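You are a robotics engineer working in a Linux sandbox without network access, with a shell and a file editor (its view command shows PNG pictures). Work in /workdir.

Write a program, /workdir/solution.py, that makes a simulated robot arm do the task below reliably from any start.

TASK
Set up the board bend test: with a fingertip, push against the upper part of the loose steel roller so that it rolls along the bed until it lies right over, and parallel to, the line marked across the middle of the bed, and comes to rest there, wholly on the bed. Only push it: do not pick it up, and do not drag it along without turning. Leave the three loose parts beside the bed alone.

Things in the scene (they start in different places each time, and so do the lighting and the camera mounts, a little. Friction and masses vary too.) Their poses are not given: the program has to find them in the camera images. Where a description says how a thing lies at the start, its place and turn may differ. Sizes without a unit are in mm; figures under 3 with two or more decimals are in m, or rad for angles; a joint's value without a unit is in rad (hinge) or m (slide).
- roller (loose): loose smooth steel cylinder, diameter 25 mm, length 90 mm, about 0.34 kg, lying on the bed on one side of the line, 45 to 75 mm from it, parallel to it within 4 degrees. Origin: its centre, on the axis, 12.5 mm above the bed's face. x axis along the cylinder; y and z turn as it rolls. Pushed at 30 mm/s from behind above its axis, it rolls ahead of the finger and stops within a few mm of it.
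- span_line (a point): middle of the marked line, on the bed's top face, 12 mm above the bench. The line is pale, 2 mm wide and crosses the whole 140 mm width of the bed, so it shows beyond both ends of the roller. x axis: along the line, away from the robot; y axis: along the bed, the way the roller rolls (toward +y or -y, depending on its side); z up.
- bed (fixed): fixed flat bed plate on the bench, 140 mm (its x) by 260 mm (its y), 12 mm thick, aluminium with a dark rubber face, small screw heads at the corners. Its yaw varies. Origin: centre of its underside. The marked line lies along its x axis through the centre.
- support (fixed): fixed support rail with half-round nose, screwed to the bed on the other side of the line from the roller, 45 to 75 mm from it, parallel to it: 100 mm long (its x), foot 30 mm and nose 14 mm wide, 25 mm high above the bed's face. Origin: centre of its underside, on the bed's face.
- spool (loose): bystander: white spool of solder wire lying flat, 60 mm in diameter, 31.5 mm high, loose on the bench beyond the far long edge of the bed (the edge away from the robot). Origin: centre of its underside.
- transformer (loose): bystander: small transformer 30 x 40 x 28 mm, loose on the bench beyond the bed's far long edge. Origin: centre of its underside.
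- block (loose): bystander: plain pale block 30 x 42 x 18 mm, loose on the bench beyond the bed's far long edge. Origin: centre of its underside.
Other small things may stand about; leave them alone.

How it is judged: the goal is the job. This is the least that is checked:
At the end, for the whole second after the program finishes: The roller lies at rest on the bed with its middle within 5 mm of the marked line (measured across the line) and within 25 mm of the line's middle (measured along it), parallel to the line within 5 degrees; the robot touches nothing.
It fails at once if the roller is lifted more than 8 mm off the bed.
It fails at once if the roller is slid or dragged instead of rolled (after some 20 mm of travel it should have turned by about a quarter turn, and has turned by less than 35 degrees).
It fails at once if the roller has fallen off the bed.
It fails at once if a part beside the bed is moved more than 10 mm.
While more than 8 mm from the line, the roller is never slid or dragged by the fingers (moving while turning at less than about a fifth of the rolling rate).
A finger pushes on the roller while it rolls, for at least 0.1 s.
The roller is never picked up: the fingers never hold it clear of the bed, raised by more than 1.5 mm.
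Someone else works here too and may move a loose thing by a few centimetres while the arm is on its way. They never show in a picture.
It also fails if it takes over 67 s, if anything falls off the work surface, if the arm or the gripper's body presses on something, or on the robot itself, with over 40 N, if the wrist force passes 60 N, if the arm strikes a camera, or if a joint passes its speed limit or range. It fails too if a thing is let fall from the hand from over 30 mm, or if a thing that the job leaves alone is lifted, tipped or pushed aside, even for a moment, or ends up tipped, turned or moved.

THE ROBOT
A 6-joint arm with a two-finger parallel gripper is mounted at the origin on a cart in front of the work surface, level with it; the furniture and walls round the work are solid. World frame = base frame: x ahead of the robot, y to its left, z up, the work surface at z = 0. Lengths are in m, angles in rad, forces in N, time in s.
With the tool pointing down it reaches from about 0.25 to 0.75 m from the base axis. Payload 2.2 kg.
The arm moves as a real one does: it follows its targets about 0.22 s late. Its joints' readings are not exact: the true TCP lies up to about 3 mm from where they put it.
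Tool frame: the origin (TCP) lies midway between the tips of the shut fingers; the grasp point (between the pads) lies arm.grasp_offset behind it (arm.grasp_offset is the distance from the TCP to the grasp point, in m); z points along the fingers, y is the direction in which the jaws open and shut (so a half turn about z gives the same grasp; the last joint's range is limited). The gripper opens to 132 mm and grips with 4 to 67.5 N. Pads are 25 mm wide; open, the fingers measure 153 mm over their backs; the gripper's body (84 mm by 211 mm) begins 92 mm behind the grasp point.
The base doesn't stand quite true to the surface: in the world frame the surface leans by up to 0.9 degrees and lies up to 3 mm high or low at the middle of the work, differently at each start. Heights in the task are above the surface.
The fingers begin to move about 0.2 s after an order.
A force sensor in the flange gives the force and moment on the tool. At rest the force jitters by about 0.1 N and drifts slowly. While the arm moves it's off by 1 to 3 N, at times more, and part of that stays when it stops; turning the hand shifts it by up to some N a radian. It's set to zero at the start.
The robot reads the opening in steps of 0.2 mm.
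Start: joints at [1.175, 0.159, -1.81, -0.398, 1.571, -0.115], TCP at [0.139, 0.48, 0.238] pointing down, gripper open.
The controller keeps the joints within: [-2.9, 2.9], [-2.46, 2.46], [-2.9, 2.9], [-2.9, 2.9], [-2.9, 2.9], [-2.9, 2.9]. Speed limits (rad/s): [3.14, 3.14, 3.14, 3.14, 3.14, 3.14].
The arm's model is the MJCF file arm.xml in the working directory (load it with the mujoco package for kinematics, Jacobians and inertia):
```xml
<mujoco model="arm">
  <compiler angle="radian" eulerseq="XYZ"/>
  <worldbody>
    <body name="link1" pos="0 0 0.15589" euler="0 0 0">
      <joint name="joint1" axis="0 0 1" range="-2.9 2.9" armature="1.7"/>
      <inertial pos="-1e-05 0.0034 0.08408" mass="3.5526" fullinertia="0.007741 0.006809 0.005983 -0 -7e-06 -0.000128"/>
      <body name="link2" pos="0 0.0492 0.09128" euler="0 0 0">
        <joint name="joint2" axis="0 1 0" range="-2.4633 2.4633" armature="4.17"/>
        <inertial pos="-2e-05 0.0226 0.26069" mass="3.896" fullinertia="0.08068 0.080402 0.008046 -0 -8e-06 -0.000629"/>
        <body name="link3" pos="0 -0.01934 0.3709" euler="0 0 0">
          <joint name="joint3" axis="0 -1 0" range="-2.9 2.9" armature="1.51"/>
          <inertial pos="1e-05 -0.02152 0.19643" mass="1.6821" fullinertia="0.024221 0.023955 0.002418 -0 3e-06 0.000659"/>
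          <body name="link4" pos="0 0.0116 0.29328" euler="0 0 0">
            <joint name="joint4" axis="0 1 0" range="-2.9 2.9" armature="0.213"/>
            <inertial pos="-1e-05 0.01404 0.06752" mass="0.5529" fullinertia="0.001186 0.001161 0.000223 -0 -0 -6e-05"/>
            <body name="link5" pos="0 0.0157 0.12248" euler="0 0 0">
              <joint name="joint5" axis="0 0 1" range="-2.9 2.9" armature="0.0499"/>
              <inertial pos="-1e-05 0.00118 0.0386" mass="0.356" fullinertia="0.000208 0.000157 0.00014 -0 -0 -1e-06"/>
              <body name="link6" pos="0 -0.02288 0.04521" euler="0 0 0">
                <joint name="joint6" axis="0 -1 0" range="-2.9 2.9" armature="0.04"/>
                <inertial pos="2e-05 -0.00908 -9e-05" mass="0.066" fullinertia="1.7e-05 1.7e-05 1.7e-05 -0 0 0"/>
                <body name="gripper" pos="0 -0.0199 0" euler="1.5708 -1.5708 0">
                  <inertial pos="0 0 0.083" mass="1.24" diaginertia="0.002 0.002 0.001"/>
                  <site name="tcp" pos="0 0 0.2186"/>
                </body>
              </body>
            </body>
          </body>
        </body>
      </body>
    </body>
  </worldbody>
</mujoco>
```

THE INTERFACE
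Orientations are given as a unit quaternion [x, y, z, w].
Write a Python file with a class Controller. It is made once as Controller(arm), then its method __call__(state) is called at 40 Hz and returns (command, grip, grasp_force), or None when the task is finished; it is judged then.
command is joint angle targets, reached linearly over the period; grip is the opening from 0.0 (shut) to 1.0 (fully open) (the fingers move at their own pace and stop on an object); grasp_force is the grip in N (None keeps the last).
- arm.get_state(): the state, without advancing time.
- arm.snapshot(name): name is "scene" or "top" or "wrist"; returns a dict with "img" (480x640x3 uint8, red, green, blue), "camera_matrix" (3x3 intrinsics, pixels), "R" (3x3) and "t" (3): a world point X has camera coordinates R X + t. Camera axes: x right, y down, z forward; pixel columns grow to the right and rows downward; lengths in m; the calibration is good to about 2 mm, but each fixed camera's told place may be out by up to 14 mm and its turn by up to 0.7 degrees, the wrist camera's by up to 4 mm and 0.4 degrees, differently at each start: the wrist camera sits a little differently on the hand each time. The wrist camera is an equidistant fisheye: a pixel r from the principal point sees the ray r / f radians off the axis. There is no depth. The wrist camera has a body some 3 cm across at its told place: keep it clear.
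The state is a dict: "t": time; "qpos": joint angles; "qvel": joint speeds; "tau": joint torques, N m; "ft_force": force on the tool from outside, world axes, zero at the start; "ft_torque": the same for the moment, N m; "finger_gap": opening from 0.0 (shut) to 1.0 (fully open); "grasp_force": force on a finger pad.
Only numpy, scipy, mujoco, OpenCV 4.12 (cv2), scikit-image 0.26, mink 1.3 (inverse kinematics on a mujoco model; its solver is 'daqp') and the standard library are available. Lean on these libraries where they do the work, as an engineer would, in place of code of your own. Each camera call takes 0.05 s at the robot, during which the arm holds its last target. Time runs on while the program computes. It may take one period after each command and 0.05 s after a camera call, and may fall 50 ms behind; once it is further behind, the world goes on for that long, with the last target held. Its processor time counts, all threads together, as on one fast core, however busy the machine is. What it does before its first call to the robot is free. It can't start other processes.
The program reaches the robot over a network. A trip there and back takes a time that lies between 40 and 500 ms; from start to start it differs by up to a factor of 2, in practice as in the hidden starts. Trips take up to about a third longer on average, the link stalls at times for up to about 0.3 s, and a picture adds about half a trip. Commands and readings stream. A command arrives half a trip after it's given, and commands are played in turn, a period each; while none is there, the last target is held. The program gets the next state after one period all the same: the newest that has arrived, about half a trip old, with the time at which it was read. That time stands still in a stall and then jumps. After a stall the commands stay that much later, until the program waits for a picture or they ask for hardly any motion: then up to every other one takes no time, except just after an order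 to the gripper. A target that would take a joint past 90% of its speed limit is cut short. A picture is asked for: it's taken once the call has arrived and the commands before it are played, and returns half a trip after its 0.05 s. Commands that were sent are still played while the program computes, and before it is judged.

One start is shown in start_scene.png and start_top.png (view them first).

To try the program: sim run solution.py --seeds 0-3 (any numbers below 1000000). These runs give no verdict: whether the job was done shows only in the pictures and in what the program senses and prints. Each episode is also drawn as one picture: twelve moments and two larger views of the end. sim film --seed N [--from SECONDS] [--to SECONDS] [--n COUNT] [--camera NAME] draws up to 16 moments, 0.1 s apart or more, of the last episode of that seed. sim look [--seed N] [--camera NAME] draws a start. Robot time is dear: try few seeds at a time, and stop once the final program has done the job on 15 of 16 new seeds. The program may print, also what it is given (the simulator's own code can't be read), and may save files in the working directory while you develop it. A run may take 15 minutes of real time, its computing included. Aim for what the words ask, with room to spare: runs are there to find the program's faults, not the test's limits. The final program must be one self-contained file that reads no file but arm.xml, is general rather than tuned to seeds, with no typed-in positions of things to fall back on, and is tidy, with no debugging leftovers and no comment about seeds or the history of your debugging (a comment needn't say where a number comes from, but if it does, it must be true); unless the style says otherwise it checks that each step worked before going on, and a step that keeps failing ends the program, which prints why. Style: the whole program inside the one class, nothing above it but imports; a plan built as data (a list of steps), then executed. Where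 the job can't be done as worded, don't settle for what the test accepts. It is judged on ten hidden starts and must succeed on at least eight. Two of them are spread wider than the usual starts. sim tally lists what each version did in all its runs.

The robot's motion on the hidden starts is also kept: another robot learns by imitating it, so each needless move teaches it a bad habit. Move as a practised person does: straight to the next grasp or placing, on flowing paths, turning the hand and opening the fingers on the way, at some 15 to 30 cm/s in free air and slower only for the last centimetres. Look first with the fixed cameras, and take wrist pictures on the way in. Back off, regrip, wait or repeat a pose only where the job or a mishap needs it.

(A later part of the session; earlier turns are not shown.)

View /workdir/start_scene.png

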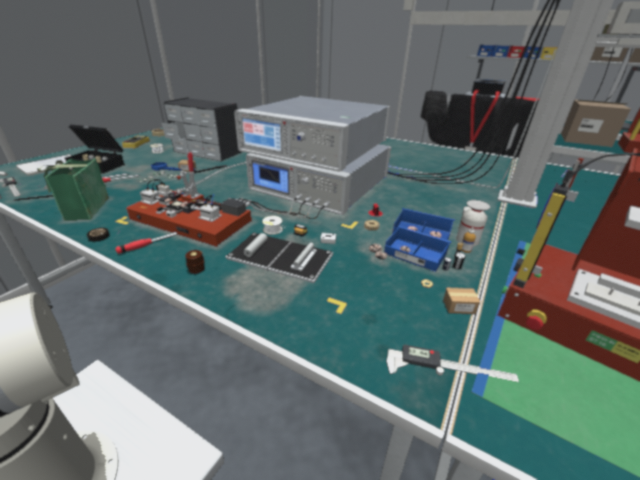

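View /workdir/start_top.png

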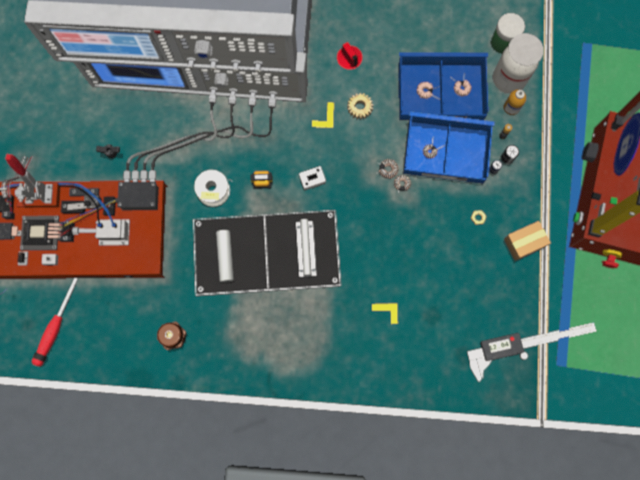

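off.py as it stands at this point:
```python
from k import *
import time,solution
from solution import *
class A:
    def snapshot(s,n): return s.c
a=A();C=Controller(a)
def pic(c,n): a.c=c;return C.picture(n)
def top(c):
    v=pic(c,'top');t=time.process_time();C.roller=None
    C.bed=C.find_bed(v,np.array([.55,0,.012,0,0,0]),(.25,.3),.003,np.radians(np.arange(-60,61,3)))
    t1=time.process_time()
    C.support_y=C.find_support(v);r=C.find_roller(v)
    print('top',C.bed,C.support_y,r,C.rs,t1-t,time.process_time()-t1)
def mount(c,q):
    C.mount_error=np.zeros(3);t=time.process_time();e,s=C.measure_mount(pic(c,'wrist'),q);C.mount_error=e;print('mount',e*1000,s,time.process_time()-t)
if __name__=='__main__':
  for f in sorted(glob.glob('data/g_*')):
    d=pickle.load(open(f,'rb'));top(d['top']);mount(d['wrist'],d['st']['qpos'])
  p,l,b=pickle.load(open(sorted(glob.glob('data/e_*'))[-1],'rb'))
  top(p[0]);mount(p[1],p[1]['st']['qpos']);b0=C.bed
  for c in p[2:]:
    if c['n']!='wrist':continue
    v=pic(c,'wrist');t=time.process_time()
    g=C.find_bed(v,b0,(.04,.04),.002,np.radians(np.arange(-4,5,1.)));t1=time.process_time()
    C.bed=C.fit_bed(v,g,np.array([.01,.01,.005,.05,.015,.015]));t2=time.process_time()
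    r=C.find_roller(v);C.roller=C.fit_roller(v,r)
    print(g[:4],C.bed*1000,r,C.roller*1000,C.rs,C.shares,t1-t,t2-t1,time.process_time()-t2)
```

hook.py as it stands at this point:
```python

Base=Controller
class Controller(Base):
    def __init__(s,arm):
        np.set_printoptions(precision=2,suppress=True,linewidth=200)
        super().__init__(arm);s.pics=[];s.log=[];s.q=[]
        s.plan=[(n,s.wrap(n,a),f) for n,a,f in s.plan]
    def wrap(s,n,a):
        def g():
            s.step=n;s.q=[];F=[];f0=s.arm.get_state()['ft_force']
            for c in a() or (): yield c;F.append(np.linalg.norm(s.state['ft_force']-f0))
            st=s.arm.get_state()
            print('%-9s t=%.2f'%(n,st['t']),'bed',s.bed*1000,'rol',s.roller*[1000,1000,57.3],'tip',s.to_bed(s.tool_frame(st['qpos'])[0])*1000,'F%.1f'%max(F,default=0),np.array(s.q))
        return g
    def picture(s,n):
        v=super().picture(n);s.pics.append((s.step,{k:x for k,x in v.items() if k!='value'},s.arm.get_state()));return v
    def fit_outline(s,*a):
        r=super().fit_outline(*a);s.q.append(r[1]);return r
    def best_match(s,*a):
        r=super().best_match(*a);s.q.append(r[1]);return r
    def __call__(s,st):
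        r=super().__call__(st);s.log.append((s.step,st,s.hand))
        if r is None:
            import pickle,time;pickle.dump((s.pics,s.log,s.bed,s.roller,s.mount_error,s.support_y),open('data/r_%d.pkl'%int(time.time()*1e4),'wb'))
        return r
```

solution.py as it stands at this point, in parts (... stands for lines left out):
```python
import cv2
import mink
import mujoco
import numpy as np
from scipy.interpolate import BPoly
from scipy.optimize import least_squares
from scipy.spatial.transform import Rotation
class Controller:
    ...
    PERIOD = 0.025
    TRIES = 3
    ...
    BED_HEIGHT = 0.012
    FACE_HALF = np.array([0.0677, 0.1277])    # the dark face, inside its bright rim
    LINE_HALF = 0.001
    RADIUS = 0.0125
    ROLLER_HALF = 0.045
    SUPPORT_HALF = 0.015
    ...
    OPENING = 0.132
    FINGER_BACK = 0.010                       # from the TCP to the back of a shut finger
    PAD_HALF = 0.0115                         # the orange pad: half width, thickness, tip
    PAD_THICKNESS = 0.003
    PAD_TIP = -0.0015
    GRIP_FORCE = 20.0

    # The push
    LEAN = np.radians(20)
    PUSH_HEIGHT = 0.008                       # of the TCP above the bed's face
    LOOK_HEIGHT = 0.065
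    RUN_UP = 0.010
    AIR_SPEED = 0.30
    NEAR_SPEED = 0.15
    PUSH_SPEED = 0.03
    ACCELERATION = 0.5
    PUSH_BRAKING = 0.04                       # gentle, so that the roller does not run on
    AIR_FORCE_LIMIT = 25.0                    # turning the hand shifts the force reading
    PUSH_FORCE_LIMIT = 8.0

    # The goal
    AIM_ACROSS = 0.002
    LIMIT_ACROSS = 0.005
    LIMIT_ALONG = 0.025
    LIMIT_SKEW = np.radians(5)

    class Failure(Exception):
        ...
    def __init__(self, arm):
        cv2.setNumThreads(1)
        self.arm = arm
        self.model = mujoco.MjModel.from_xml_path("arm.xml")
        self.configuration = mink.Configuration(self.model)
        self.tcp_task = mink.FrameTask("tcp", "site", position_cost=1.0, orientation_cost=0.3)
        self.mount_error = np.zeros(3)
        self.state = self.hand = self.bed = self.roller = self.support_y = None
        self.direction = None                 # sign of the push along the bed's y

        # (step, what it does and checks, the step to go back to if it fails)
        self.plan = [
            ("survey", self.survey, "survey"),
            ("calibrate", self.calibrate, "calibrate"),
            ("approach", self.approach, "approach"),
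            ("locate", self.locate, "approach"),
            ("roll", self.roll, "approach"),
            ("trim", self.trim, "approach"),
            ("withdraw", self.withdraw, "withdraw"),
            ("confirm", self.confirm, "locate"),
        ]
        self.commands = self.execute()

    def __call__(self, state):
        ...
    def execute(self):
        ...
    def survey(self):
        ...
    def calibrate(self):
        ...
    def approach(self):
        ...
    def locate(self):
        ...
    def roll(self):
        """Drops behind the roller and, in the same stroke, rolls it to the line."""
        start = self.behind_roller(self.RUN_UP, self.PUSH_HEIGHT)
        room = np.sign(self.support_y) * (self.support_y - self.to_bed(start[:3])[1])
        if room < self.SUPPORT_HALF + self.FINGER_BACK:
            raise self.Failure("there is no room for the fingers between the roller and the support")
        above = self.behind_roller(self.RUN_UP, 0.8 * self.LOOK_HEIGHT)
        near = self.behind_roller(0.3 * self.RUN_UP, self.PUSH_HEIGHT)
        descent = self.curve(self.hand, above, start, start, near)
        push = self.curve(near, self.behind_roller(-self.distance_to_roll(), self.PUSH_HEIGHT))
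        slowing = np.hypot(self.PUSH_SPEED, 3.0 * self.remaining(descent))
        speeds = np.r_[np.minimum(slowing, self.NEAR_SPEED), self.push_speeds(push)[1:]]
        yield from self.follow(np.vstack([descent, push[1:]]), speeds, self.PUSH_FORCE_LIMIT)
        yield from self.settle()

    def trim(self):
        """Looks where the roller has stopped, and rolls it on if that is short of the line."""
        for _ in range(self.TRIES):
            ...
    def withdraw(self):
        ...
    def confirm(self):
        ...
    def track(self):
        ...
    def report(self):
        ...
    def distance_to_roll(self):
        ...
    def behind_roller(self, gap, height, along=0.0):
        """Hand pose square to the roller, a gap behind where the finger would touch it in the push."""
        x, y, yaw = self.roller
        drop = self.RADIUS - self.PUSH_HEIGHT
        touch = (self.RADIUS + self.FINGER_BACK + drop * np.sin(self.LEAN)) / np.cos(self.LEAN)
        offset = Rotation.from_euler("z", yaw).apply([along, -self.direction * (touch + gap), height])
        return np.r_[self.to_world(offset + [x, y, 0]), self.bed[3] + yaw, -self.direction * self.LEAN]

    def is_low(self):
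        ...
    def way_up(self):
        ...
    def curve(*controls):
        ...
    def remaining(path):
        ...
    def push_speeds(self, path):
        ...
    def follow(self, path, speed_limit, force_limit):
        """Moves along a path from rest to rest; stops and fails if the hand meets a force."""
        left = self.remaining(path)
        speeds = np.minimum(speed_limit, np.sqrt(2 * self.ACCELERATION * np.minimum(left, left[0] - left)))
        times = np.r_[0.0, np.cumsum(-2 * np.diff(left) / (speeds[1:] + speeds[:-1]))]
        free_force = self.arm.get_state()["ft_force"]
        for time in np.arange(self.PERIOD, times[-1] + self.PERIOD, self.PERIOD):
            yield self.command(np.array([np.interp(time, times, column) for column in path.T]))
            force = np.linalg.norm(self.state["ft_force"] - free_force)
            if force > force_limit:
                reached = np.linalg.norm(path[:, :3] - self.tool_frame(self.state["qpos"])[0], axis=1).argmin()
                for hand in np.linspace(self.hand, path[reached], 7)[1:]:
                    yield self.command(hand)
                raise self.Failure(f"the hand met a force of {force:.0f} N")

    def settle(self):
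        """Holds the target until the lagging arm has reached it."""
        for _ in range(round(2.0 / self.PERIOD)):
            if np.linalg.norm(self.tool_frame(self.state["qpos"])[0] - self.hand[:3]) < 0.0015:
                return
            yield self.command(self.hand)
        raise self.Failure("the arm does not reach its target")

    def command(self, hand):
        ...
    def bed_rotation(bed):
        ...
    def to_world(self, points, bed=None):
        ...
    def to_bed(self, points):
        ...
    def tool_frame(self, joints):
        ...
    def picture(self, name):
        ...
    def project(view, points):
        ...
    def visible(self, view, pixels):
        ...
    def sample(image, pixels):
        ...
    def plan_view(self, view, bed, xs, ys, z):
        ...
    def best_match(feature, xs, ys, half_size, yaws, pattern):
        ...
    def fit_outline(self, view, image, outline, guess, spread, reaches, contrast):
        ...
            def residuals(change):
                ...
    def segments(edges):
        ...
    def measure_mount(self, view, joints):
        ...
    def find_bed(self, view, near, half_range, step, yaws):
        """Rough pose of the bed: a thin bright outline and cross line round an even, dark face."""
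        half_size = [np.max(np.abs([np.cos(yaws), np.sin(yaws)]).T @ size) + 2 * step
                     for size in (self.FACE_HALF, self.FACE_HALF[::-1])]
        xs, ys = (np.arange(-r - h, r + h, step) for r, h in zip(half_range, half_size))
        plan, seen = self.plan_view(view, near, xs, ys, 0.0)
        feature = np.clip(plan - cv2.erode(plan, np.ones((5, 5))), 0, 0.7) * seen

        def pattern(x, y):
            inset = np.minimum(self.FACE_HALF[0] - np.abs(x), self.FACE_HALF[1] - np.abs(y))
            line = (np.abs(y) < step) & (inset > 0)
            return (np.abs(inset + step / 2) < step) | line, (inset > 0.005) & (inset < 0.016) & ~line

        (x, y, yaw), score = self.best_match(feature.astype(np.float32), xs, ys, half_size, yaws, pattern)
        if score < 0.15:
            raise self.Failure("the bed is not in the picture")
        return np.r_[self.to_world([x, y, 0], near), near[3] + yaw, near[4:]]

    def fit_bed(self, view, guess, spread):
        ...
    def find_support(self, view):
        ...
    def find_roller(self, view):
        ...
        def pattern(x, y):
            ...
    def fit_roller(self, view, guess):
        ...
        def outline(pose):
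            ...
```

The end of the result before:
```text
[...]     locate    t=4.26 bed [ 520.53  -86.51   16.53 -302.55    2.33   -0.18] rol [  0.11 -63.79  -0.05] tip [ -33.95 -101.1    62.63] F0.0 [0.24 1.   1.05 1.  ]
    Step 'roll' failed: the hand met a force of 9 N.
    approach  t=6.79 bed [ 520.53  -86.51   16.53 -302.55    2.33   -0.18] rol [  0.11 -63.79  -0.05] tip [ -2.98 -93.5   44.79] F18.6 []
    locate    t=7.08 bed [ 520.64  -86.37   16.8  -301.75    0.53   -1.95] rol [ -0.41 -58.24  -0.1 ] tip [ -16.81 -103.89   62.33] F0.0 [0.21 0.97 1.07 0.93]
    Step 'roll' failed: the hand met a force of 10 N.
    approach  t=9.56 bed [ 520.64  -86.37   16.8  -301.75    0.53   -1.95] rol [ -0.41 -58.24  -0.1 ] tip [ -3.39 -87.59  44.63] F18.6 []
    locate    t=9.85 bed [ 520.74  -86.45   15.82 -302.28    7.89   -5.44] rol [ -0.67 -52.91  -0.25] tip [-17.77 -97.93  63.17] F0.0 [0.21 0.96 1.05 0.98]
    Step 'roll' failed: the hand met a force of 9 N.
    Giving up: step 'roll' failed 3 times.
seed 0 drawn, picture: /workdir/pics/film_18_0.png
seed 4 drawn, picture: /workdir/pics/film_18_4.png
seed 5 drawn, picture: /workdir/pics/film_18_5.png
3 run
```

```bash
cd /workdir; cat > lg.py <<'E'
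from off import *
import sys
np.set_printoptions(precision=1,suppress=True,linewidth=200)
for f in sorted(glob.glob('data/r_*'))[-int(sys.argv[1]):]:
    pics,log,C.bed,rol,me,sy=pickle.load(open(f,'rb'));print(f)
    k=[i for i,l in enumerate(log) if l[0]=='roll'][0];f0=log[k][1]['ft_force']
    for n,st,h in log[k+24:k+int(sys.argv[2]):int(sys.argv[3])]:
        print(n,'%.2f'%st['t'],C.to_bed(h[:3])*1000,C.to_bed(fk(st['qpos'])[0])*1000,(st['ft_force']-f0)@C.bed_rotation(C.bed),'%.3f %.1f'%(st['finger_gap'],st['grasp_force']))
E
python lg.py 3 85 3
```

```text
data/r_17992157147242.pkl
roll 4.53 [ -2.9 -84.5  18.3] [ -6.9 -84.8  44.5] [-0.8  1.5 -1.2] 0.003 0.0
roll 4.61 [ -2.7 -84.1  15. ] [ -5.8 -85.   37.4] [-1.   0.9 -0.5] 0.003 0.0
roll 4.68 [ -2.6 -83.4  12.2] [ -4.9 -85.   31.2] [-0.9 -1.   0.1] 0.003 0.0
roll 4.77 [ -2.4 -82.1  10.1] [ -4.1 -84.9  25.4] [-1.3 -0.7 -0.7] 0.003 0.0
roll 4.83 [ -2.3 -79.9   9.4] [ -3.6 -84.8  21.6] [-0.8  0.4 -0.9] 0.003 0.0
roll 4.91 [ -2.1 -77.6   9.4] [ -3.2 -84.7  18. ] [-0.1  0.6 -0.7] 0.003 0.0
roll 4.98 [ -2.  -75.4   9.4] [ -2.8 -84.7  14.9] [-0.4  0.6 -0.5] 0.003 0.0
roll 5.06 [ -1.9 -73.2   9.4] [ -2.3 -84.6  12.7] [-0.6  0.2 -1.1] 0.003 0.0
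roll 5.13 [ -1.7 -70.9   9.4] [ -1.8 -84.3  11.3] [-1.5 -0.6 -1.3] 0.003 0.0
roll 5.21 [ -1.6 -68.7   9.4] [ -1.  -82.4  10.8] [-0.7 -0.5 -1. ] 0.003 0.0
roll 5.28 [ -1.4 -66.4   9.4] [  0.  -79.6  10.9] [-0.1  0.1 -0.8] 0.003 0.0
roll 5.36 [ -1.3 -64.2   9.4] [ -0.  -76.5  10.7] [-1.   0.6  0.1] 0.003 0.0
roll 5.43 [ -1.3 -64.6   9.4] [ -0.1 -74.1  10.7] [-2.7 -3.9  6.5] 0.003 3.9
roll 5.51 [ -1.7 -70.2   9.4] [  0.3 -72.4  11.4] [-4.6 -6.6 10.8] 0.003 5.8
approach 5.59 [ -1.9 -74.    9.7] [  1.  -70.5  12.1] [-6.1 -7.5 13.6] 0.003 7.2
approach 5.66 [ -1.9 -74.3  11.9] [  1.5 -69.2  12.5] [-4.7 -7.  13.8] 0.003 7.2
approach 5.73 [ -2.  -74.8  17. ] [  1.7 -69.   12.6] [-2.8 -7.1 12.7] 0.003 6.5
approach 5.81 [ -2.4 -75.7  24.9] [  1.7 -69.   12.7] [-3.5 -6.4 11.9] 0.003 6.4
approach 5.88 [ -3.5 -77.3  35.5] [  1.9 -69.   12.6] [-1.3 -6.  11.1] 0.003 5.7
approach 5.96 [ -6.2 -79.7  48. ] [  1.5 -69.3  12.4] [ 0.9 -2.5  3.3] 0.003 2.4
approach 6.03 [-10.5 -82.7  57.6] [  0.1 -69.2  13.6] [-0.5  1.3 -1.5] 0.003 0.0
data/r_17992157150114.pkl
roll 3.97 [ -7.1 112.   20.7] [-18.8 116.8  55.4] [0.4 0.3 1.4] 0.003 0.0
roll 4.05 [ -6.8 111.5  17.1] [-15.2 115.8  50.3] [ 1.3 -0.2  1.6] 0.003 0.0
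roll 4.12 [ -6.6 110.9  14.1] [-12.6 114.8  43.9] [-0.2  0.2  0.3] 0.003 0.0
roll 4.20 [ -6.5 109.9  11.6] [-10.8 113.9  37.3] [ 0.1 -0.3  0.7] 0.003 0.0
roll 4.28 [ -6.5 108.1  10.1] [ -9.5 113.2  31.3] [-0.3  0.5  0.2] 0.003 0.0
roll 4.35 [ -6.6 105.8   9.9] [ -8.5 112.6  26.1] [0.9 0.5 1.1] 0.003 0.0
roll 4.42 [ -6.7 103.5   9.9] [ -7.8 112.   21.7] [1.5 0.2 0.8] 0.003 0.0
roll 4.50 [ -6.7 101.3   9.9] [ -7.3 111.4  18.1] [0.2 0.5 0.2] 0.003 0.0
roll 4.58 [-6.8 99.   9.9] [ -7.  110.6  15. ] [0.7 0.3 0.7] 0.003 0.0
roll 4.65 [-6.9 96.8  9.9] [ -6.9 109.3  12.7] [ 0.7  0.7 -0.2] 0.003 0.0
roll 4.72 [-6.9 94.5  9.9] [ -6.6 107.7  11.5] [0.4 0.2 0.3] 0.003 0.0
roll 4.80 [-7.  92.3  9.9] [ -6.  105.7  11.1] [-0.1  0.2 -0.7] 0.003 0.0
roll 4.88 [-7.1 90.   9.9] [ -5.2 103.6  11.1] [-0.9  0.1 -0.1] 0.003 0.0
roll 4.95 [-7.1 87.8 10. ] [ -4.4 101.5  11.2] [-0.7  1.6  1.4] 0.003 0.6
roll 5.03 [-7.2 85.6 10. ] [-4.  99.8 11.1] [-0.3  3.7  4.8] 0.003 2.3
roll 5.10 [-7.1 89.5 10. ] [-4.  98.5 11. ] [-0.4  6.7  9.5] 0.003 4.7
roll 5.17 [-6.9 96.7  9.9] [-3.9 97.3 11. ] [-1.9  7.3 13.6] 0.003 6.4
approach 5.25 [-6.8 99.1 10.5] [-3.6 95.6 11.3] [-2.7  8.2 15.1] 0.003 7.1
approach 5.33 [-6.8 99.5 13.8] [-3.4 93.8 11.8] [-1.6  9.  16.4] 0.003 7.9
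approach 5.40 [ -7.  100.3  19.8] [-3.3 92.3 12.2] [-2.7  8.1 16.3] 0.003 8.0
approach 5.47 [ -7.5 101.7  28.6] [-3.2 92.2 12.2] [-1.3  7.7 14.9] 0.003 7.2
data/r_17992157155913.pkl
roll 4.87 [  -2.  -101.2   22. ] [ -18.7 -101.9   52.4] [0.7 2.5 1.2] 0.003 0.0
roll 4.94 [  -1.2 -100.9   18.2] [ -13.7 -101.9   46.3] [-0.4  0.6 -0.6] 0.003 0.0
roll 5.02 [  -0.7 -100.4   15. ] [  -9.8 -101.8   39.7] [ 0.4  0.9 -0.8] 0.003 0.0
roll 5.09 [ -0.4 -99.7  12.3] [  -7.  -101.7   33.4] [-0.5  2.  -1. ] 0.003 0.0
roll 5.17 [ -0.2 -98.2  10.3] [  -4.9 -101.5   28. ] [ 0.6  1.3 -1.2] 0.003 0.0
roll 5.24 [ -0.2 -96.    9.7] [  -3.3 -101.4   23.4] [ 0.8  1.1 -1.6] 0.003 0.0
roll 5.32 [ -0.2 -93.7   9.7] [  -2.2 -101.3   19.5] [ 0.3  0.7 -0.3] 0.003 0.0
roll 5.39 [ -0.2 -91.5   9.7] [  -1.4 -101.2   16.2] [-0.7  0.5 -0.4] 0.003 0.0
roll 5.47 [ -0.2 -89.2   9.7] [  -1.  -101.1   13.6] [-0.1  0.6 -0.8] 0.003 0.0
roll 5.54 [ -0.2 -87.    9.8] [  -0.8 -100.9   11.7] [ 0.2  0.2 -1.4] 0.003 0.0
roll 5.62 [ -0.2 -84.7   9.8] [ -0.4 -99.2  10.9] [ 0.   0.8 -0.7] 0.003 0.0
roll 5.69 [ -0.2 -82.5   9.8] [  0.4 -96.5  11. ] [ 0.6  0.4 -0.5] 0.003 0.0
roll 5.77 [ -0.2 -80.2   9.8] [  1.2 -93.6  11.2] [ 0.3  0.4 -0.2] 0.003 0.0
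roll 5.84 [ -0.2 -78.    9.8] [  1.  -90.9  10.9] [-0. -1.  1.] 0.003 1.1
roll 5.91 [ -0.2 -81.4   9.8] [  1.2 -89.5  11.3] [-2.9 -4.7  7.8] 0.003 4.4
roll 5.99 [ -0.2 -87.6   9.7] [  1.6 -88.1  11.7] [-3.4 -7.5 11.7] 0.003 6.5
approach 6.07 [ -0.2 -89.7  10.4] [  2.1 -86.8  12.1] [-4.5 -8.9 15.3] 0.003 8.4
approach 6.13 [ -0.2 -90.1  13.6] [  2.5 -85.7  12.4] [-3.8 -9.2 16.8] 0.003 9.2
approach 6.22 [ -0.4 -90.9  19.7] [  2.8 -85.4  12.6] [-1.5 -8.4 15.4] 0.003 8.1
approach 6.28 [ -1.  -92.1  28.5] [  2.8 -85.4  12.6] [-2.3 -8.8 14.8] 0.003 7.8
approach 6.37 [ -2.5 -94.2  39.9] [  3.1 -85.6  12.6] [-0.8 -5.1  9.3] 0.003 4.8
```

```bash
cd /workdir; (cat solution.py hook.py; cat <<'E'
    LEAN=np.radians(5)
    def roll(s):
        start=s.behind_roller(.005,.008)
        yield from s.follow(s.curve(s.hand,s.behind_roller(.01,.04),start),.15,8);yield from s.settle()
        out=[];D=s.distance_to_roll()+.01
        for i in range(200):
            u=i/200;s.LEAN=np.radians(5+25*max(0,u-.15)/.85)
            yield s.command(s.behind_roller(.005-u*D,.008))
            R=s.tool_frame(s.state['qpos'])[1];L=np.degrees(np.arcsin(abs((R[:,2]@s.bed_rotation(s.bed))[1])))
            if i%6==0 or s.state['grasp_force']>1.5: out.append('%.0f:%.2f'%(L,s.state['grasp_force']))
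            if s.state['grasp_force']>1.5:break
        print(' '.join(out))
    def trim(s): return
    def confirm(s): s.track()
E
) > dev.py; sim run dev.py --seeds 0,5,6,7,8 | grep -v -e survey -e calibr -e approach
```

```text
seed 0: ran (12.34 s, 0.07 s of it while the program computed)
  peaks (forces smoothed over 0.04 s; joint_speed as a share of its limit): {'wrist_N': 5.01, 'joint_speed': 0.22}
  printed:
    locate    t=3.91 bed [ 582.49  -27.45   14.8  -349.48    2.82    9.37] rol [ -0.18 -47.76  -3.36] tip [-17.24 -78.99  68.93] F0.0 [0.36 1.   1.06 1.  ]
    6:0.00 6:0.00 6:0.00 6:0.00 6:0.00 6:0.31 6:0.24 6:0.27 6:0.22 7:0.22 8:0.23 9:0.25 10:0.26 11:0.27 12:0.28 12:0.29 13:0.31 14:0.33 15:0.35 16:0.37 17:0.39 18:0.43 19:0.46 19:0.51 20:0.55 21:0.62 22:0.70 23:0.81 24:0.96 25:1.18 26:1.53
    roll      t=9.64 bed [ 582.49  -27.45   14.8  -349.48    2.82    9.37] rol [ -0.18 -47.76  -3.36] tip [  0.97 -31.66   8.18] F5.1 []
    trim      t=9.64 bed [ 582.49  -27.45   14.8  -349.48    2.82    9.37] rol [ -0.18 -47.76  -3.36] tip [  0.97 -31.66   8.18] F0.0 []
    withdraw  t=10.76 bed [ 582.49  -27.45   14.8  -349.48    2.82    9.37] rol [ -0.18 -47.76  -3.36] tip [  0.56 -33.28  63.79] F6.8 []
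    confirm   t=10.98 bed [ 582.66  -27.62   15.48 -349.05    2.49    9.49] rol [ 2.68 -0.58 -3.38] tip [  0.45 -33.7   63.92] F0.0 [0.98 1.06 0.99]
    Done: the roller lies -0.6 mm across the line, +2.7 mm along it and -3.4 degrees askew.
seed 5: ran (12.71 s, 0.05 s of it while the program computed)
  peaks (forces smoothed over 0.04 s; joint_speed as a share of its limit): {'wrist_N': 7.38, 'joint_speed': 0.21}
  printed:
    locate    t=3.38 bed [ 474.43   -8.83   11.5  -165.35    0.36    8.72] rol [-7.1  74.85 -1.91] tip [-28.02 116.2   68.95] F0.0 [0.54 1.   1.09 1.  ]
    5:0.00 5:0.00 5:0.00 4:0.00 4:0.49 4:0.13 4:0.15 5:0.09 5:0.16 6:0.16 7:0.16 8:0.17 8:0.17 9:0.18 10:0.19 11:0.19 12:0.20 13:0.14 14:0.18 15:0.24 16:0.25 16:0.27 17:0.28 18:0.19 19:0.28 20:0.34 21:0.38 22:0.43 23:0.48 24:0.58 24:0.71 25:0.90 26:1.21 27:1.52
    roll      t=9.78 bed [ 474.43   -8.83   11.5  -165.35    0.36    8.72] rol [-7.1  74.85 -1.91] tip [-8.62 30.79  8.12] F3.3 []
    trim      t=9.78 bed [ 474.43   -8.83   11.5  -165.35    0.36    8.72] rol [-7.1  74.85 -1.91] tip [-8.62 30.79  8.12] F0.0 []
    withdraw  t=11.05 bed [ 474.43   -8.83   11.5  -165.35    0.36    8.72] rol [-7.1  74.85 -1.91] tip [-9.37 30.87 63.8 ] F5.9 []
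    confirm   t=11.33 bed [ 475.16   -7.93   11.15 -164.97    1.25    8.96] rol [-11.41  -4.54  -1.95] tip [-9.62 30.6  65.07] F0.0 [0.86 1.08 1.  ]
    Done: the roller lies -4.5 mm across the line, -11.4 mm along it and -1.9 degrees askew.
seed 6: ran (12.46 s, 0.06 s of it while the program computed)
  peaks (forces smoothed over 0.04 s; joint_speed as a share of its limit): {'wrist_N': 6.65, 'joint_speed': 0.24}
  printed:
    locate    t=3.54 bed [444.18 -64.55  16.17 -98.76  12.47  -0.29] rol [ 2.94 48.61  2.38] tip [-20.04  84.45  65.72] F0.0 [0.38 1.   1.11 1.  ]
    5:0.00 5:0.00 5:0.00 5:0.00 5:0.00 5:0.00 5:0.16 5:0.00 6:0.11 6:0.11 7:0.11 8:0.12 9:0.12 10:0.13 11:0.15 12:0.13 12:0.20 13:0.21 14:0.23 15:0.25 16:0.25 17:0.31 18:0.31 19:0.38 20:0.41 20:0.26 21:0.70 22:0.36 23:0.66 24:1.69
    roll      t=9.52 bed [444.18 -64.55  16.17 -98.76  12.47  -0.29] rol [ 2.94 48.61  2.38] tip [ 3.72 34.06  8.2 ] F5.3 []
    trim      t=9.52 bed [444.18 -64.55  16.17 -98.76  12.47  -0.29] rol [ 2.94 48.61  2.38] tip [ 3.72 34.06  8.2 ] F0.0 []
    withdraw  t=10.77 bed [444.18 -64.55  16.17 -98.76  12.47  -0.29] rol [ 2.94 48.61  2.38] tip [ 2.76 35.14 63.88] F5.3 []
    confirm   t=11.08 bed [444.45 -63.86  16.26 -97.09  12.95   0.74] rol [2.98 0.33 2.34] tip [ 2.73 35.27 64.67] F0.0 [1.   1.08 1.  ]
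    Done: the roller lies +0.3 mm across the line, +3.0 mm along it and +2.3 degrees askew.
seed 7: ran (12.53 s, 0.06 s of it while the program computed)
  peaks (forces smoothed over 0.04 s; joint_speed as a share of its limit): {'wrist_N': 6.19, 'joint_speed': 0.21}
  printed:
    locate    t=3.83 bed [ 568.2    52.34   13.9  -202.21   -1.62    8.1 ] rol [ -0.04 -48.92  -1.5 ] tip [-17.72 -81.81  69.17] F0.0 [0.41 1.   1.08 1.  ]
    5:0.00 5:0.00 5:0.00 5:0.00 5:0.00 5:0.00 5:0.13 6:0.10 6:0.19 7:0.18 8:0.19 9:0.20 9:0.20 10:0.21 11:0.22 12:0.23 13:0.24 14:0.26 15:0.27 16:0.29 17:0.31 17:0.33 18:0.36 19:0.39 20:0.43 21:0.48 22:0.54 23:0.62 24:0.72 24:0.87 25:1.10 26:1.46 26:1.55
    roll      t=9.72 bed [ 568.2    52.34   13.9  -202.21   -1.62    8.1 ] rol [ -0.04 -48.92  -1.5 ] tip [  0.67 -30.58   8.21] F4.2 []
    trim      t=9.72 bed [ 568.2    52.34   13.9  -202.21   -1.62    8.1 ] rol [ -0.04 -48.92  -1.5 ] tip [  0.67 -30.58   8.21] F0.0 []
    withdraw  t=10.88 bed [ 568.2    52.34   13.9  -202.21   -1.62    8.1 ] rol [ -0.04 -48.92  -1.5 ] tip [  0.37 -31.64  63.74] F6.1 []
    confirm   t=11.16 bed [ 568.59   52.45   14.86 -203.44   -1.75    8.18] rol [-1.46  1.21 -1.48] tip [  0.2  -32.5   63.73] F0.0 [0.97 0.95 1.  ]
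    Done: the roller lies +1.2 mm across the line, -1.5 mm along it and -1.5 degrees askew.
seed 8: ran (12.25 s, 0.09 s of it while the program computed)
  peaks (forces smoothed over 0.04 s; joint_speed as a share of its limit): {'wrist_N': 1.67, 'joint_speed': 0.21}
  printed:
    locate    t=3.29 bed [546.12  52.8   12.33 185.27   5.23  -5.38] rol [-6.26 59.61 -1.71] tip [-25.14  96.94  70.4 ] F0.0 [0.44 1.   1.12 1.  ]
    5:0.00 5:0.00 5:0.00 5:0.00 5:0.00 5:0.17 5:0.15 5:0.17 6:0.15 7:0.15 8:0.15 9:0.15 9:0.16 10:0.16 11:0.17 12:0.17 13:0.18 14:0.17 15:0.13 16:0.14 16:0.17 17:0.25 18:0.18 19:0.20 20:0.23 21:0.26 22:0.29 23:0.32 24:0.35 24:0.39 25:0.43 26:0.48 27:0.54 28:0.61
    roll      t=9.44 bed [546.12  52.8   12.33 185.27   5.23  -5.38] rol [-6.26 59.61 -1.71] tip [-7.17 28.06  8.02] F3.2 []
    trim      t=9.44 bed [546.12  52.8   12.33 185.27   5.23  -5.38] rol [-6.26 59.61 -1.71] tip [-7.17 28.06  8.02] F0.0 []
    withdraw  t=10.62 bed [546.12  52.8   12.33 185.27   5.23  -5.38] rol [-6.26 59.61 -1.71] tip [-7.84 28.86 63.83] F2.2 []
    confirm   t=10.88 bed [546.37  53.98  12.46 187.96   6.07  -4.86] rol [-10.29  -5.73  -1.79] tip [-8.16 28.57 64.59] F0.0 [0.89 1.01 1.  ]
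    Done: the roller lies -5.7 mm across the line, -10.3 mm along it and -1.8 degrees askew.
seed 0 drawn, picture: /workdir/pics/film_23_0.png
seed 5 drawn, picture: /workdir/pics/film_23_5.png
seed 6 drawn, picture: /workdir/pics/film_23_6.png
seed 7 drawn, picture: /workdir/pics/film_23_7.png
seed 8 drawn, picture: /workdir/pics/film_23_8.png
5 run
```

```bash
cd /workdir; python - <<'E'
s=open('solution.py').read()
def rep(a,b):
    global s
    assert a in s,a
    s=s.replace(a,b)
rep("    LEAN = np.radians(20)\n","    LEAN = np.radians(14)                     # friction locks the roller from about 25 degrees\n")
rep("PUSH_HEIGHT = 0.008 ","PUSH_HEIGHT = 0.007 ")
rep("    PUSH_FORCE_LIMIT = 8.0\n","    PUSH_FORCE_LIMIT = 8.0\n    JAM_FORCE = 2.5                           # on a finger; rolling takes a few tenths of a newton\n")
rep("        self.direction = None ","        self.lean = self.LEAN\n        self.direction = None ")
rep("np.sin(self.LEAN)) / np.cos(self.LEAN)","np.sin(self.lean)) / np.cos(self.lean)")
rep("-self.direction * self.LEAN]","-self.direction * self.lean]")
rep('''        yield from self.follow(np.vstack([descent, push[1:]]), speeds, self.PUSH_FORCE_LIMIT)
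''','''        try:
            yield from self.follow(np.vstack([descent, push[1:]]), speeds, self.PUSH_FORCE_LIMIT)
        except self.Failure:
            self.lean *= 0.6                  # a more upright finger is less likely to jam
            raise
''')
rep('''            if force > force_limit:
''','''            jammed = self.state["grasp_force"] > self.JAM_FORCE and force_limit == self.PUSH_FORCE_LIMIT
            if force > force_limit or jammed:
''')
rep('''        for _ in range(round(2.0 / self.PERIOD)):
            if np.linalg.norm(self.tool_frame(self.state["qpos"])[0] - self.hand[:3]) < 0.0015:
''','''        for tolerance in np.linspace(0.001, 0.004, round(2.0 / self.PERIOD)):
            if np.linalg.norm(self.tool_frame(self.state["qpos"])[0] - self.hand[:3]) < tolerance:
''')
rep("if score < 0.15:","if score < 0.12:")
open('solution.py','w').write(s)
E
sed -i "s/'F%.1f'%max(F,default=0)/'F%.1f'%max(F,default=0),'P%.2f'%max(P,default=0)/; s/F=\[\];f0/F=[];P=[];f0/; s/yield c;F.append/yield c;P.append(s.state['grasp_force']);F.append/" hook.py
cat solution.py hook.py > dev.py; sim run dev.py --seeds 10-17 | grep -v -e calibr -e drawn
```

```text
seed 10: ran (10.93 s, 0.06 s of it while the program computed)
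  peaks (forces smoothed over 0.04 s; joint_speed as a share of its limit): {'wrist_N': 1.08, 'joint_speed': 0.23}
  printed:
    survey    t=0.25 bed [ 516.56  -23.52   12.   -261.8     0.      0.  ] rol [  2. -72.   0.] tip [-495.6   388.44  225.61] F0.0 P0.00 [0.55 0.94]
    approach  t=3.63 bed [ 516.56  -23.52   12.   -261.8     0.      0.  ] rol [  2. -72.   0.] tip [-32.57 -97.79  93.15] F4.5 P0.00 []
    locate    t=3.88 bed [ 517.8   -32.06   14.93 -257.43    9.05    4.47] rol [  0.08 -70.69  -1.24] tip [ -26.22 -101.34   69.23] F0.0 P0.00 [0.38 1.   1.07 1.  ]
    roll      t=7.88 bed [ 517.8   -32.06   14.93 -257.43    9.05    4.47] rol [  0.08 -70.69  -1.24] tip [  1.05 -25.7    6.99] F1.7 P0.71 []
    trim      t=8.15 bed [ 517.46  -31.81   15.02 -256.95    9.02    2.71] rol [15.49 -0.48 -1.19] tip [  1.46 -24.89   6.88] F0.0 P0.00 [0.99 0.9  0.71]
    withdraw  t=9.32 bed [ 517.46  -31.81   15.02 -256.95    9.02    2.71] rol [15.49 -0.48 -1.19] tip [  0.66 -29.83  63.7 ] F2.1 P0.26 []
    confirm   t=9.57 bed [ 517.44  -31.78   14.72 -257.77    8.8     3.6 ] rol [ 0.14  0.28 -0.96] tip [  0.86 -30.42  64.96] F0.0 P0.00 [0.96 1.05 0.8 ]
    Done: the roller lies +0.3 mm across the line, +0.1 mm along it and -1.0 degrees askew.
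seed 11: ran (10.52 s, 0.07 s of it while the program computed)
  peaks (forces smoothed over 0.04 s; joint_speed as a share of its limit): {'wrist_N': 0.84, 'joint_speed': 0.24}
  printed:
    survey    t=0.26 bed [ 474.56 -104.52   12.   -314.16    0.      0.  ] rol [ 8. 64. -3.] tip [-500.33  451.98  225.6 ] F0.0 P0.00 [0.52 1.07]
    approach  t=3.39 bed [ 474.56 -104.52   12.   -314.16    0.      0.  ] rol [ 8. 64. -3.] tip [-24.73 112.83  88.17] F3.8 P0.00 []
    locate    t=3.63 bed [ 488.09 -106.98    7.83 -344.31   -1.32  -13.25] rol [ 7.09 63.82  0.07] tip [-30.33 101.5   75.79] F0.0 P0.00 [0.46 0.97 1.09 1.  ]
    roll      t=7.51 bed [ 488.09 -106.98    7.83 -344.31   -1.32  -13.25] rol [ 7.09 63.82  0.07] tip [ 7.16 25.56  7.03] F2.1 P0.85 []
    trim      t=7.74 bed [ 489.72 -105.7     8.85 -343.25   -1.17  -12.21] rol [18.79 -1.89  0.11] tip [ 6.07 23.    5.95] F0.0 P0.00 [1.   0.84 0.76]
    withdraw  t=8.93 bed [ 489.72 -105.7     8.85 -343.25   -1.17  -12.21] rol [18.79 -1.89  0.11] tip [ 5.46 27.3  63.63] F2.7 P0.29 []
    confirm   t=9.17 bed [ 488.99 -106.01    8.52 -342.94   -1.09  -12.15] rol [ 7.27 -2.24 -0.06] tip [ 6.39 28.51 64.88] F0.0 P0.00 [1.   1.03 0.98]
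    Done: the roller lies -2.2 mm across the line, +7.3 mm along it and -0.1 degrees askew.
seed 12: ran (11.37 s, 0.05 s of it while the program computed)
  peaks (forces smoothed over 0.04 s; joint_speed as a share of its limit): {'wrist_N': 1.21, 'joint_speed': 0.21}
  printed:
    survey    t=0.28 bed [ 582.56   -2.52   12.   -209.44    0.      0.  ] rol [  0. -68.  -3.] tip [-534.78  379.57  225.59] F0.0 P0.00 [0.51 1.07]
    approach  t=3.82 bed [ 582.56   -2.52   12.   -209.44    0.      0.  ] rol [  0. -68.  -3.] tip [-42.24 -89.33  98.43] F5.0 P0.00 []
    locate    t=4.15 bed [ 582.13  -13.75   12.44 -238.91   -9.84   -5.01] rol [ -0.08 -68.13   0.23] tip [-23.55 -95.38  69.41] F0.0 P0.00 [0.42 0.99 1.11 1.  ]
    roll      t=8.12 bed [ 582.13  -13.75   12.44 -238.91   -9.84   -5.01] rol [ -0.08 -68.13   0.23] tip [ -0.26 -25.71   6.99] F3.1 P0.78 []
    trim      t=8.47 bed [ 581.55  -13.44   12.64 -239.45  -10.14   -4.61] rol [16.01 -0.27  0.45] tip [  0.41 -24.85   6.81] F0.0 P0.00 [1.  0.9 0.7]
    withdraw  t=9.64 bed [ 581.55  -13.44   12.64 -239.45  -10.14   -4.61] rol [16.01 -0.27  0.45] tip [  0.81 -30.36  63.51] F2.1 P0.28 []
    confirm   t=9.97 bed [ 581.55  -13.37   12.26 -239.23  -10.3    -3.68] rol [-2.5  -0.05  0.33] tip [  0.88 -30.94  65.1 ] F0.0 P0.00 [0.97 1.03 0.88]
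    Done: the roller lies -0.0 mm across the line, -2.5 mm along it and +0.3 degrees askew.
seed 13: ran (10.54 s, 0.07 s of it while the program computed)
  peaks (forces smoothed over 0.04 s; joint_speed as a share of its limit): {'wrist_N': 1.16, 'joint_speed': 0.22}
  printed:
    survey    t=0.28 bed [ 576.56  -56.52   12.   -157.08    0.      0.  ] rol [  0. -46.   3.] tip [-516.71  461.32  225.6 ] F0.0 P0.00 [0.51 1.04]
    approach  t=3.88 bed [ 576.56  -56.52   12.   -157.08    0.      0.  ] rol [  0. -46.   3.] tip [-34.04 -70.99  95.72] F7.4 P0.00 []
    locate    t=4.19 bed [ 563.48  -66.26   12.12 -179.45    1.9    -1.41] rol [ -0.33 -46.56   2.28] tip [ -7.93 -73.83  69.85] F0.0 P0.00 [0.43 1.   0.98 1.  ]
    roll      t=7.39 bed [ 563.48  -66.26   12.12 -179.45    1.9    -1.41] rol [ -0.33 -46.56   2.28] tip [ -1.25 -25.74   6.9 ] F2.7 P0.85 []
    trim      t=7.70 bed [ 562.94  -65.74   12.71 -179.82    2.29   -2.81] rol [4.89 0.22 2.13] tip [ -0.6  -25.06   6.33] F0.0 P0.00 [1.   0.9  0.79]
    withdraw  t=8.85 bed [ 562.94  -65.74   12.71 -179.82    2.29   -2.81] rol [4.89 0.22 2.13] tip [ -0.66 -30.3   63.7 ] F3.0 P0.19 []
    confirm   t=9.16 bed [ 563.12  -65.95   12.25 -180.26    2.39   -3.04] rol [-1.86  0.08  2.2 ] tip [ -1.02 -30.96  65.15] F0.0 P0.00 [0.95 0.91 0.97]
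    Done: the roller lies +0.1 mm across the line, -1.9 mm along it and +2.2 degrees askew.
seed 14: ran (9.76 s, 0.07 s of it while the program computed)
  peaks (forces smoothed over 0.04 s; joint_speed as a share of its limit): {'wrist_N': 1.19, 'joint_speed': 0.21}
  printed:
    survey    t=0.23 bed [606.56  84.48  12.   261.8    0.     0.  ] rol [ 2. 62. -3.] tip [-349.85  503.18  225.62] F0.0 P0.00 [0.56 1.06]
    approach  t=2.98 bed [606.56  84.48  12.   261.8    0.     0.  ] rol [ 2. 62. -3.] tip [-27.2  113.84  88.24] F3.4 P0.00 []
    locate    t=3.18 bed [608.57  67.05  10.75 238.38  -1.86  -5.91] rol [-0.6  62.22 -2.89] tip [-19.1  121.05  73.3 ] F0.0 P0.00 [0.37 1.   0.89 1.  ]
    roll      t=6.93 bed [608.57  67.05  10.75 238.38  -1.86  -5.91] rol [-0.6  62.22 -2.89] tip [-2.26 25.51  7.51] F3.3 P1.18 []
    trim      t=7.13 bed [609.87  67.7   11.01 238.19  -1.78  -5.68] rol [ 8.88 -0.79 -3.21] tip [-3.71 24.38  7.28] F0.0 P0.00 [1.   0.62 0.72]
    withdraw  t=8.21 bed [609.87  67.7   11.01 238.19  -1.78  -5.68] rol [ 8.88 -0.79 -3.21] tip [-3.9  29.51 63.55] F3.1 P0.25 []
    confirm   t=8.41 bed [609.49  67.62  10.63 238.41  -1.75  -5.69] rol [-3.95 -0.75 -3.12] tip [-3.62 29.77 64.8 ] F0.0 P0.00 [0.93 0.57 0.98]
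    Done: the roller lies -0.8 mm across the line, -4.0 mm along it and -3.1 degrees askew.
seed 15: ran (10.67 s, 0.08 s of it while the program computed)
  peaks (forces smoothed over 0.04 s; joint_speed as a share of its limit): {'wrist_N': 3.59, 'joint_speed': 0.22}
  printed:
    survey    t=0.24 bed [ 582.56  -59.52   12.   -314.16    0.      0.  ] rol [ 2. 76.  3.] tip [-589.14  375.82  225.61] F0.0 P0.00 [0.54 1.04]
    approach  t=3.40 bed [ 582.56  -59.52   12.   -314.16    0.      0.  ] rol [ 2. 76.  3.] tip [-34.76 119.46  88.36] F6.4 P0.00 []
    locate    t=3.62 bed [ 580.12  -67.2     7.32 -332.4    -1.5     6.26] rol [-0.44 74.32  2.24] tip [-25.72 122.86  74.91] F0.0 P0.00 [0.35 0.99 0.89 0.98]
    roll      t=7.77 bed [ 580.12  -67.2     7.32 -332.4    -1.5     6.26] rol [-0.44 74.32  2.24] tip [ 1.47 25.58  7.  ] F5.3 P1.83 []
    trim      t=7.98 bed [ 581.83  -66.84    8.99 -332.66    0.52   11.71] rol [17.85 -0.34  2.14] tip [-0.02 23.87  5.21] F0.0 P0.00 [1.   0.77 0.66]
    withdraw  t=9.11 bed [ 581.83  -66.84    8.99 -332.66    0.52   11.71] rol [17.85 -0.34  2.14] tip [-0.41 29.76 63.55] F1.9 P0.25 []
    confirm   t=9.32 bed [ 580.98  -66.64    8.86 -330.75    1.41   11.86] rol [ 1.1  -1.43  2.21] tip [ 0.54 30.42 64.59] F0.0 P0.00 [0.98 0.94 0.88]
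    Done: the roller lies -1.4 mm across the line, +1.1 mm along it and +2.2 degrees askew.
seed 16: ran (11.47 s, 0.06 s of it while the program computed)
  peaks (forces smoothed over 0.04 s; joint_speed as a share of its limit): {'wrist_N': 1.04, 'joint_speed': 0.22}
  printed:
    survey    t=0.28 bed [ 570.56  -23.52   12.   -104.72    0.      0.  ] rol [  0. -74.   3.] tip [-482.44  455.55  225.61] F0.0 P0.00 [0.54 1.05]
    approach  t=3.85 bed [ 570.56  -23.52   12.   -104.72    0.      0.  ] rol [  0. -74.   3.] tip [-32.77 -98.06  96.05] F8.0 P0.00 []
    locate    t=4.16 bed [ 577.87  -15.31   14.61 -121.83   -1.49   -7.77] rol [  0.18 -74.26   1.37] tip [ -24.77 -122.95   66.75] F0.0 P0.00 [0.32 1.   1.01 0.99]
    roll      t=8.33 bed [ 577.87  -15.31   14.61 -121.83   -1.49   -7.77] rol [  0.18 -74.26   1.37] tip [ -0.87 -25.7    7.29] F2.7 P0.65 []
    trim      t=8.64 bed [ 577.12  -14.98   15.1  -121.08   -1.34   -8.55] rol [14.54 -0.04  1.47] tip [ -0.11 -24.93   6.82] F0.0 P0.00 [1.   0.81 0.61]
    withdraw  t=9.79 bed [ 577.12  -14.98   15.1  -121.08   -1.34   -8.55] rol [14.54 -0.04  1.47] tip [ -0.17 -30.67  63.68] F2.2 P0.27 []
    confirm   t=10.09 bed [ 577.01  -14.97   14.61 -121.23   -0.98  -10.84] rol [-3.99 -0.29  1.51] tip [ -0.2  -31.43  65.1 ] F0.0 P0.00 [0.94 0.88 0.86]
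    Done: the roller lies -0.3 mm across the line, -4.0 mm along it and +1.5 degrees askew.
seed 17: ran (10.0 s, 0.05 s of it while the program computed)
  peaks (forces smoothed over 0.04 s; joint_speed as a share of its limit): {'wrist_N': 0.85, 'joint_speed': 0.23}
  printed:
    survey    t=0.27 bed [ 501.56   15.48   12.   -104.72    0.      0.  ] rol [ 6. 44.  0.] tip [-409.74  423.96  225.6 ] F0.0 P0.00 [0.49 0.92]
    approach  t=3.18 bed [ 501.56   15.48   12.   -104.72    0.      0.  ] rol [ 6. 44.  0.] tip [-34.71  99.16  94.56] F5.8 P0.00 []
    locate    t=3.51 bed [ 513.82    3.27   12.69 -108.97    1.18    5.51] rol [ 3.99 45.55  0.57] tip [-31.12  95.51  68.16] F0.0 P0.00 [0.51 0.98 0.99 1.  ]
    roll      t=6.76 bed [ 513.82    3.27   12.69 -108.97    1.18    5.51] rol [ 3.99 45.55  0.57] tip [ 4.19 25.74  7.  ] F1.7 P0.48 []
    trim      t=7.07 bed [ 515.49    4.34   12.95 -109.67    1.46    6.93] rol [14.68 -1.02  0.77] tip [ 2.65 23.46  6.74] F0.0 P0.00 [1.   0.77 0.74]
    withdraw  t=8.29 bed [ 515.49    4.34   12.95 -109.67    1.46    6.93] rol [14.68 -1.02  0.77] tip [ 1.93 28.99 63.65] F2.8 P0.20 []
    confirm   t=8.62 bed [ 514.88    4.     12.48 -109.31    1.56    6.7 ] rol [ 3.49 -1.36  0.71] tip [ 2.9  30.09 65.18] F0.0 P0.00 [0.99 1.02 0.81]
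    Done: the roller lies -1.4 mm across the line, +3.5 mm along it and +0.7 degrees askew.
8 run
```

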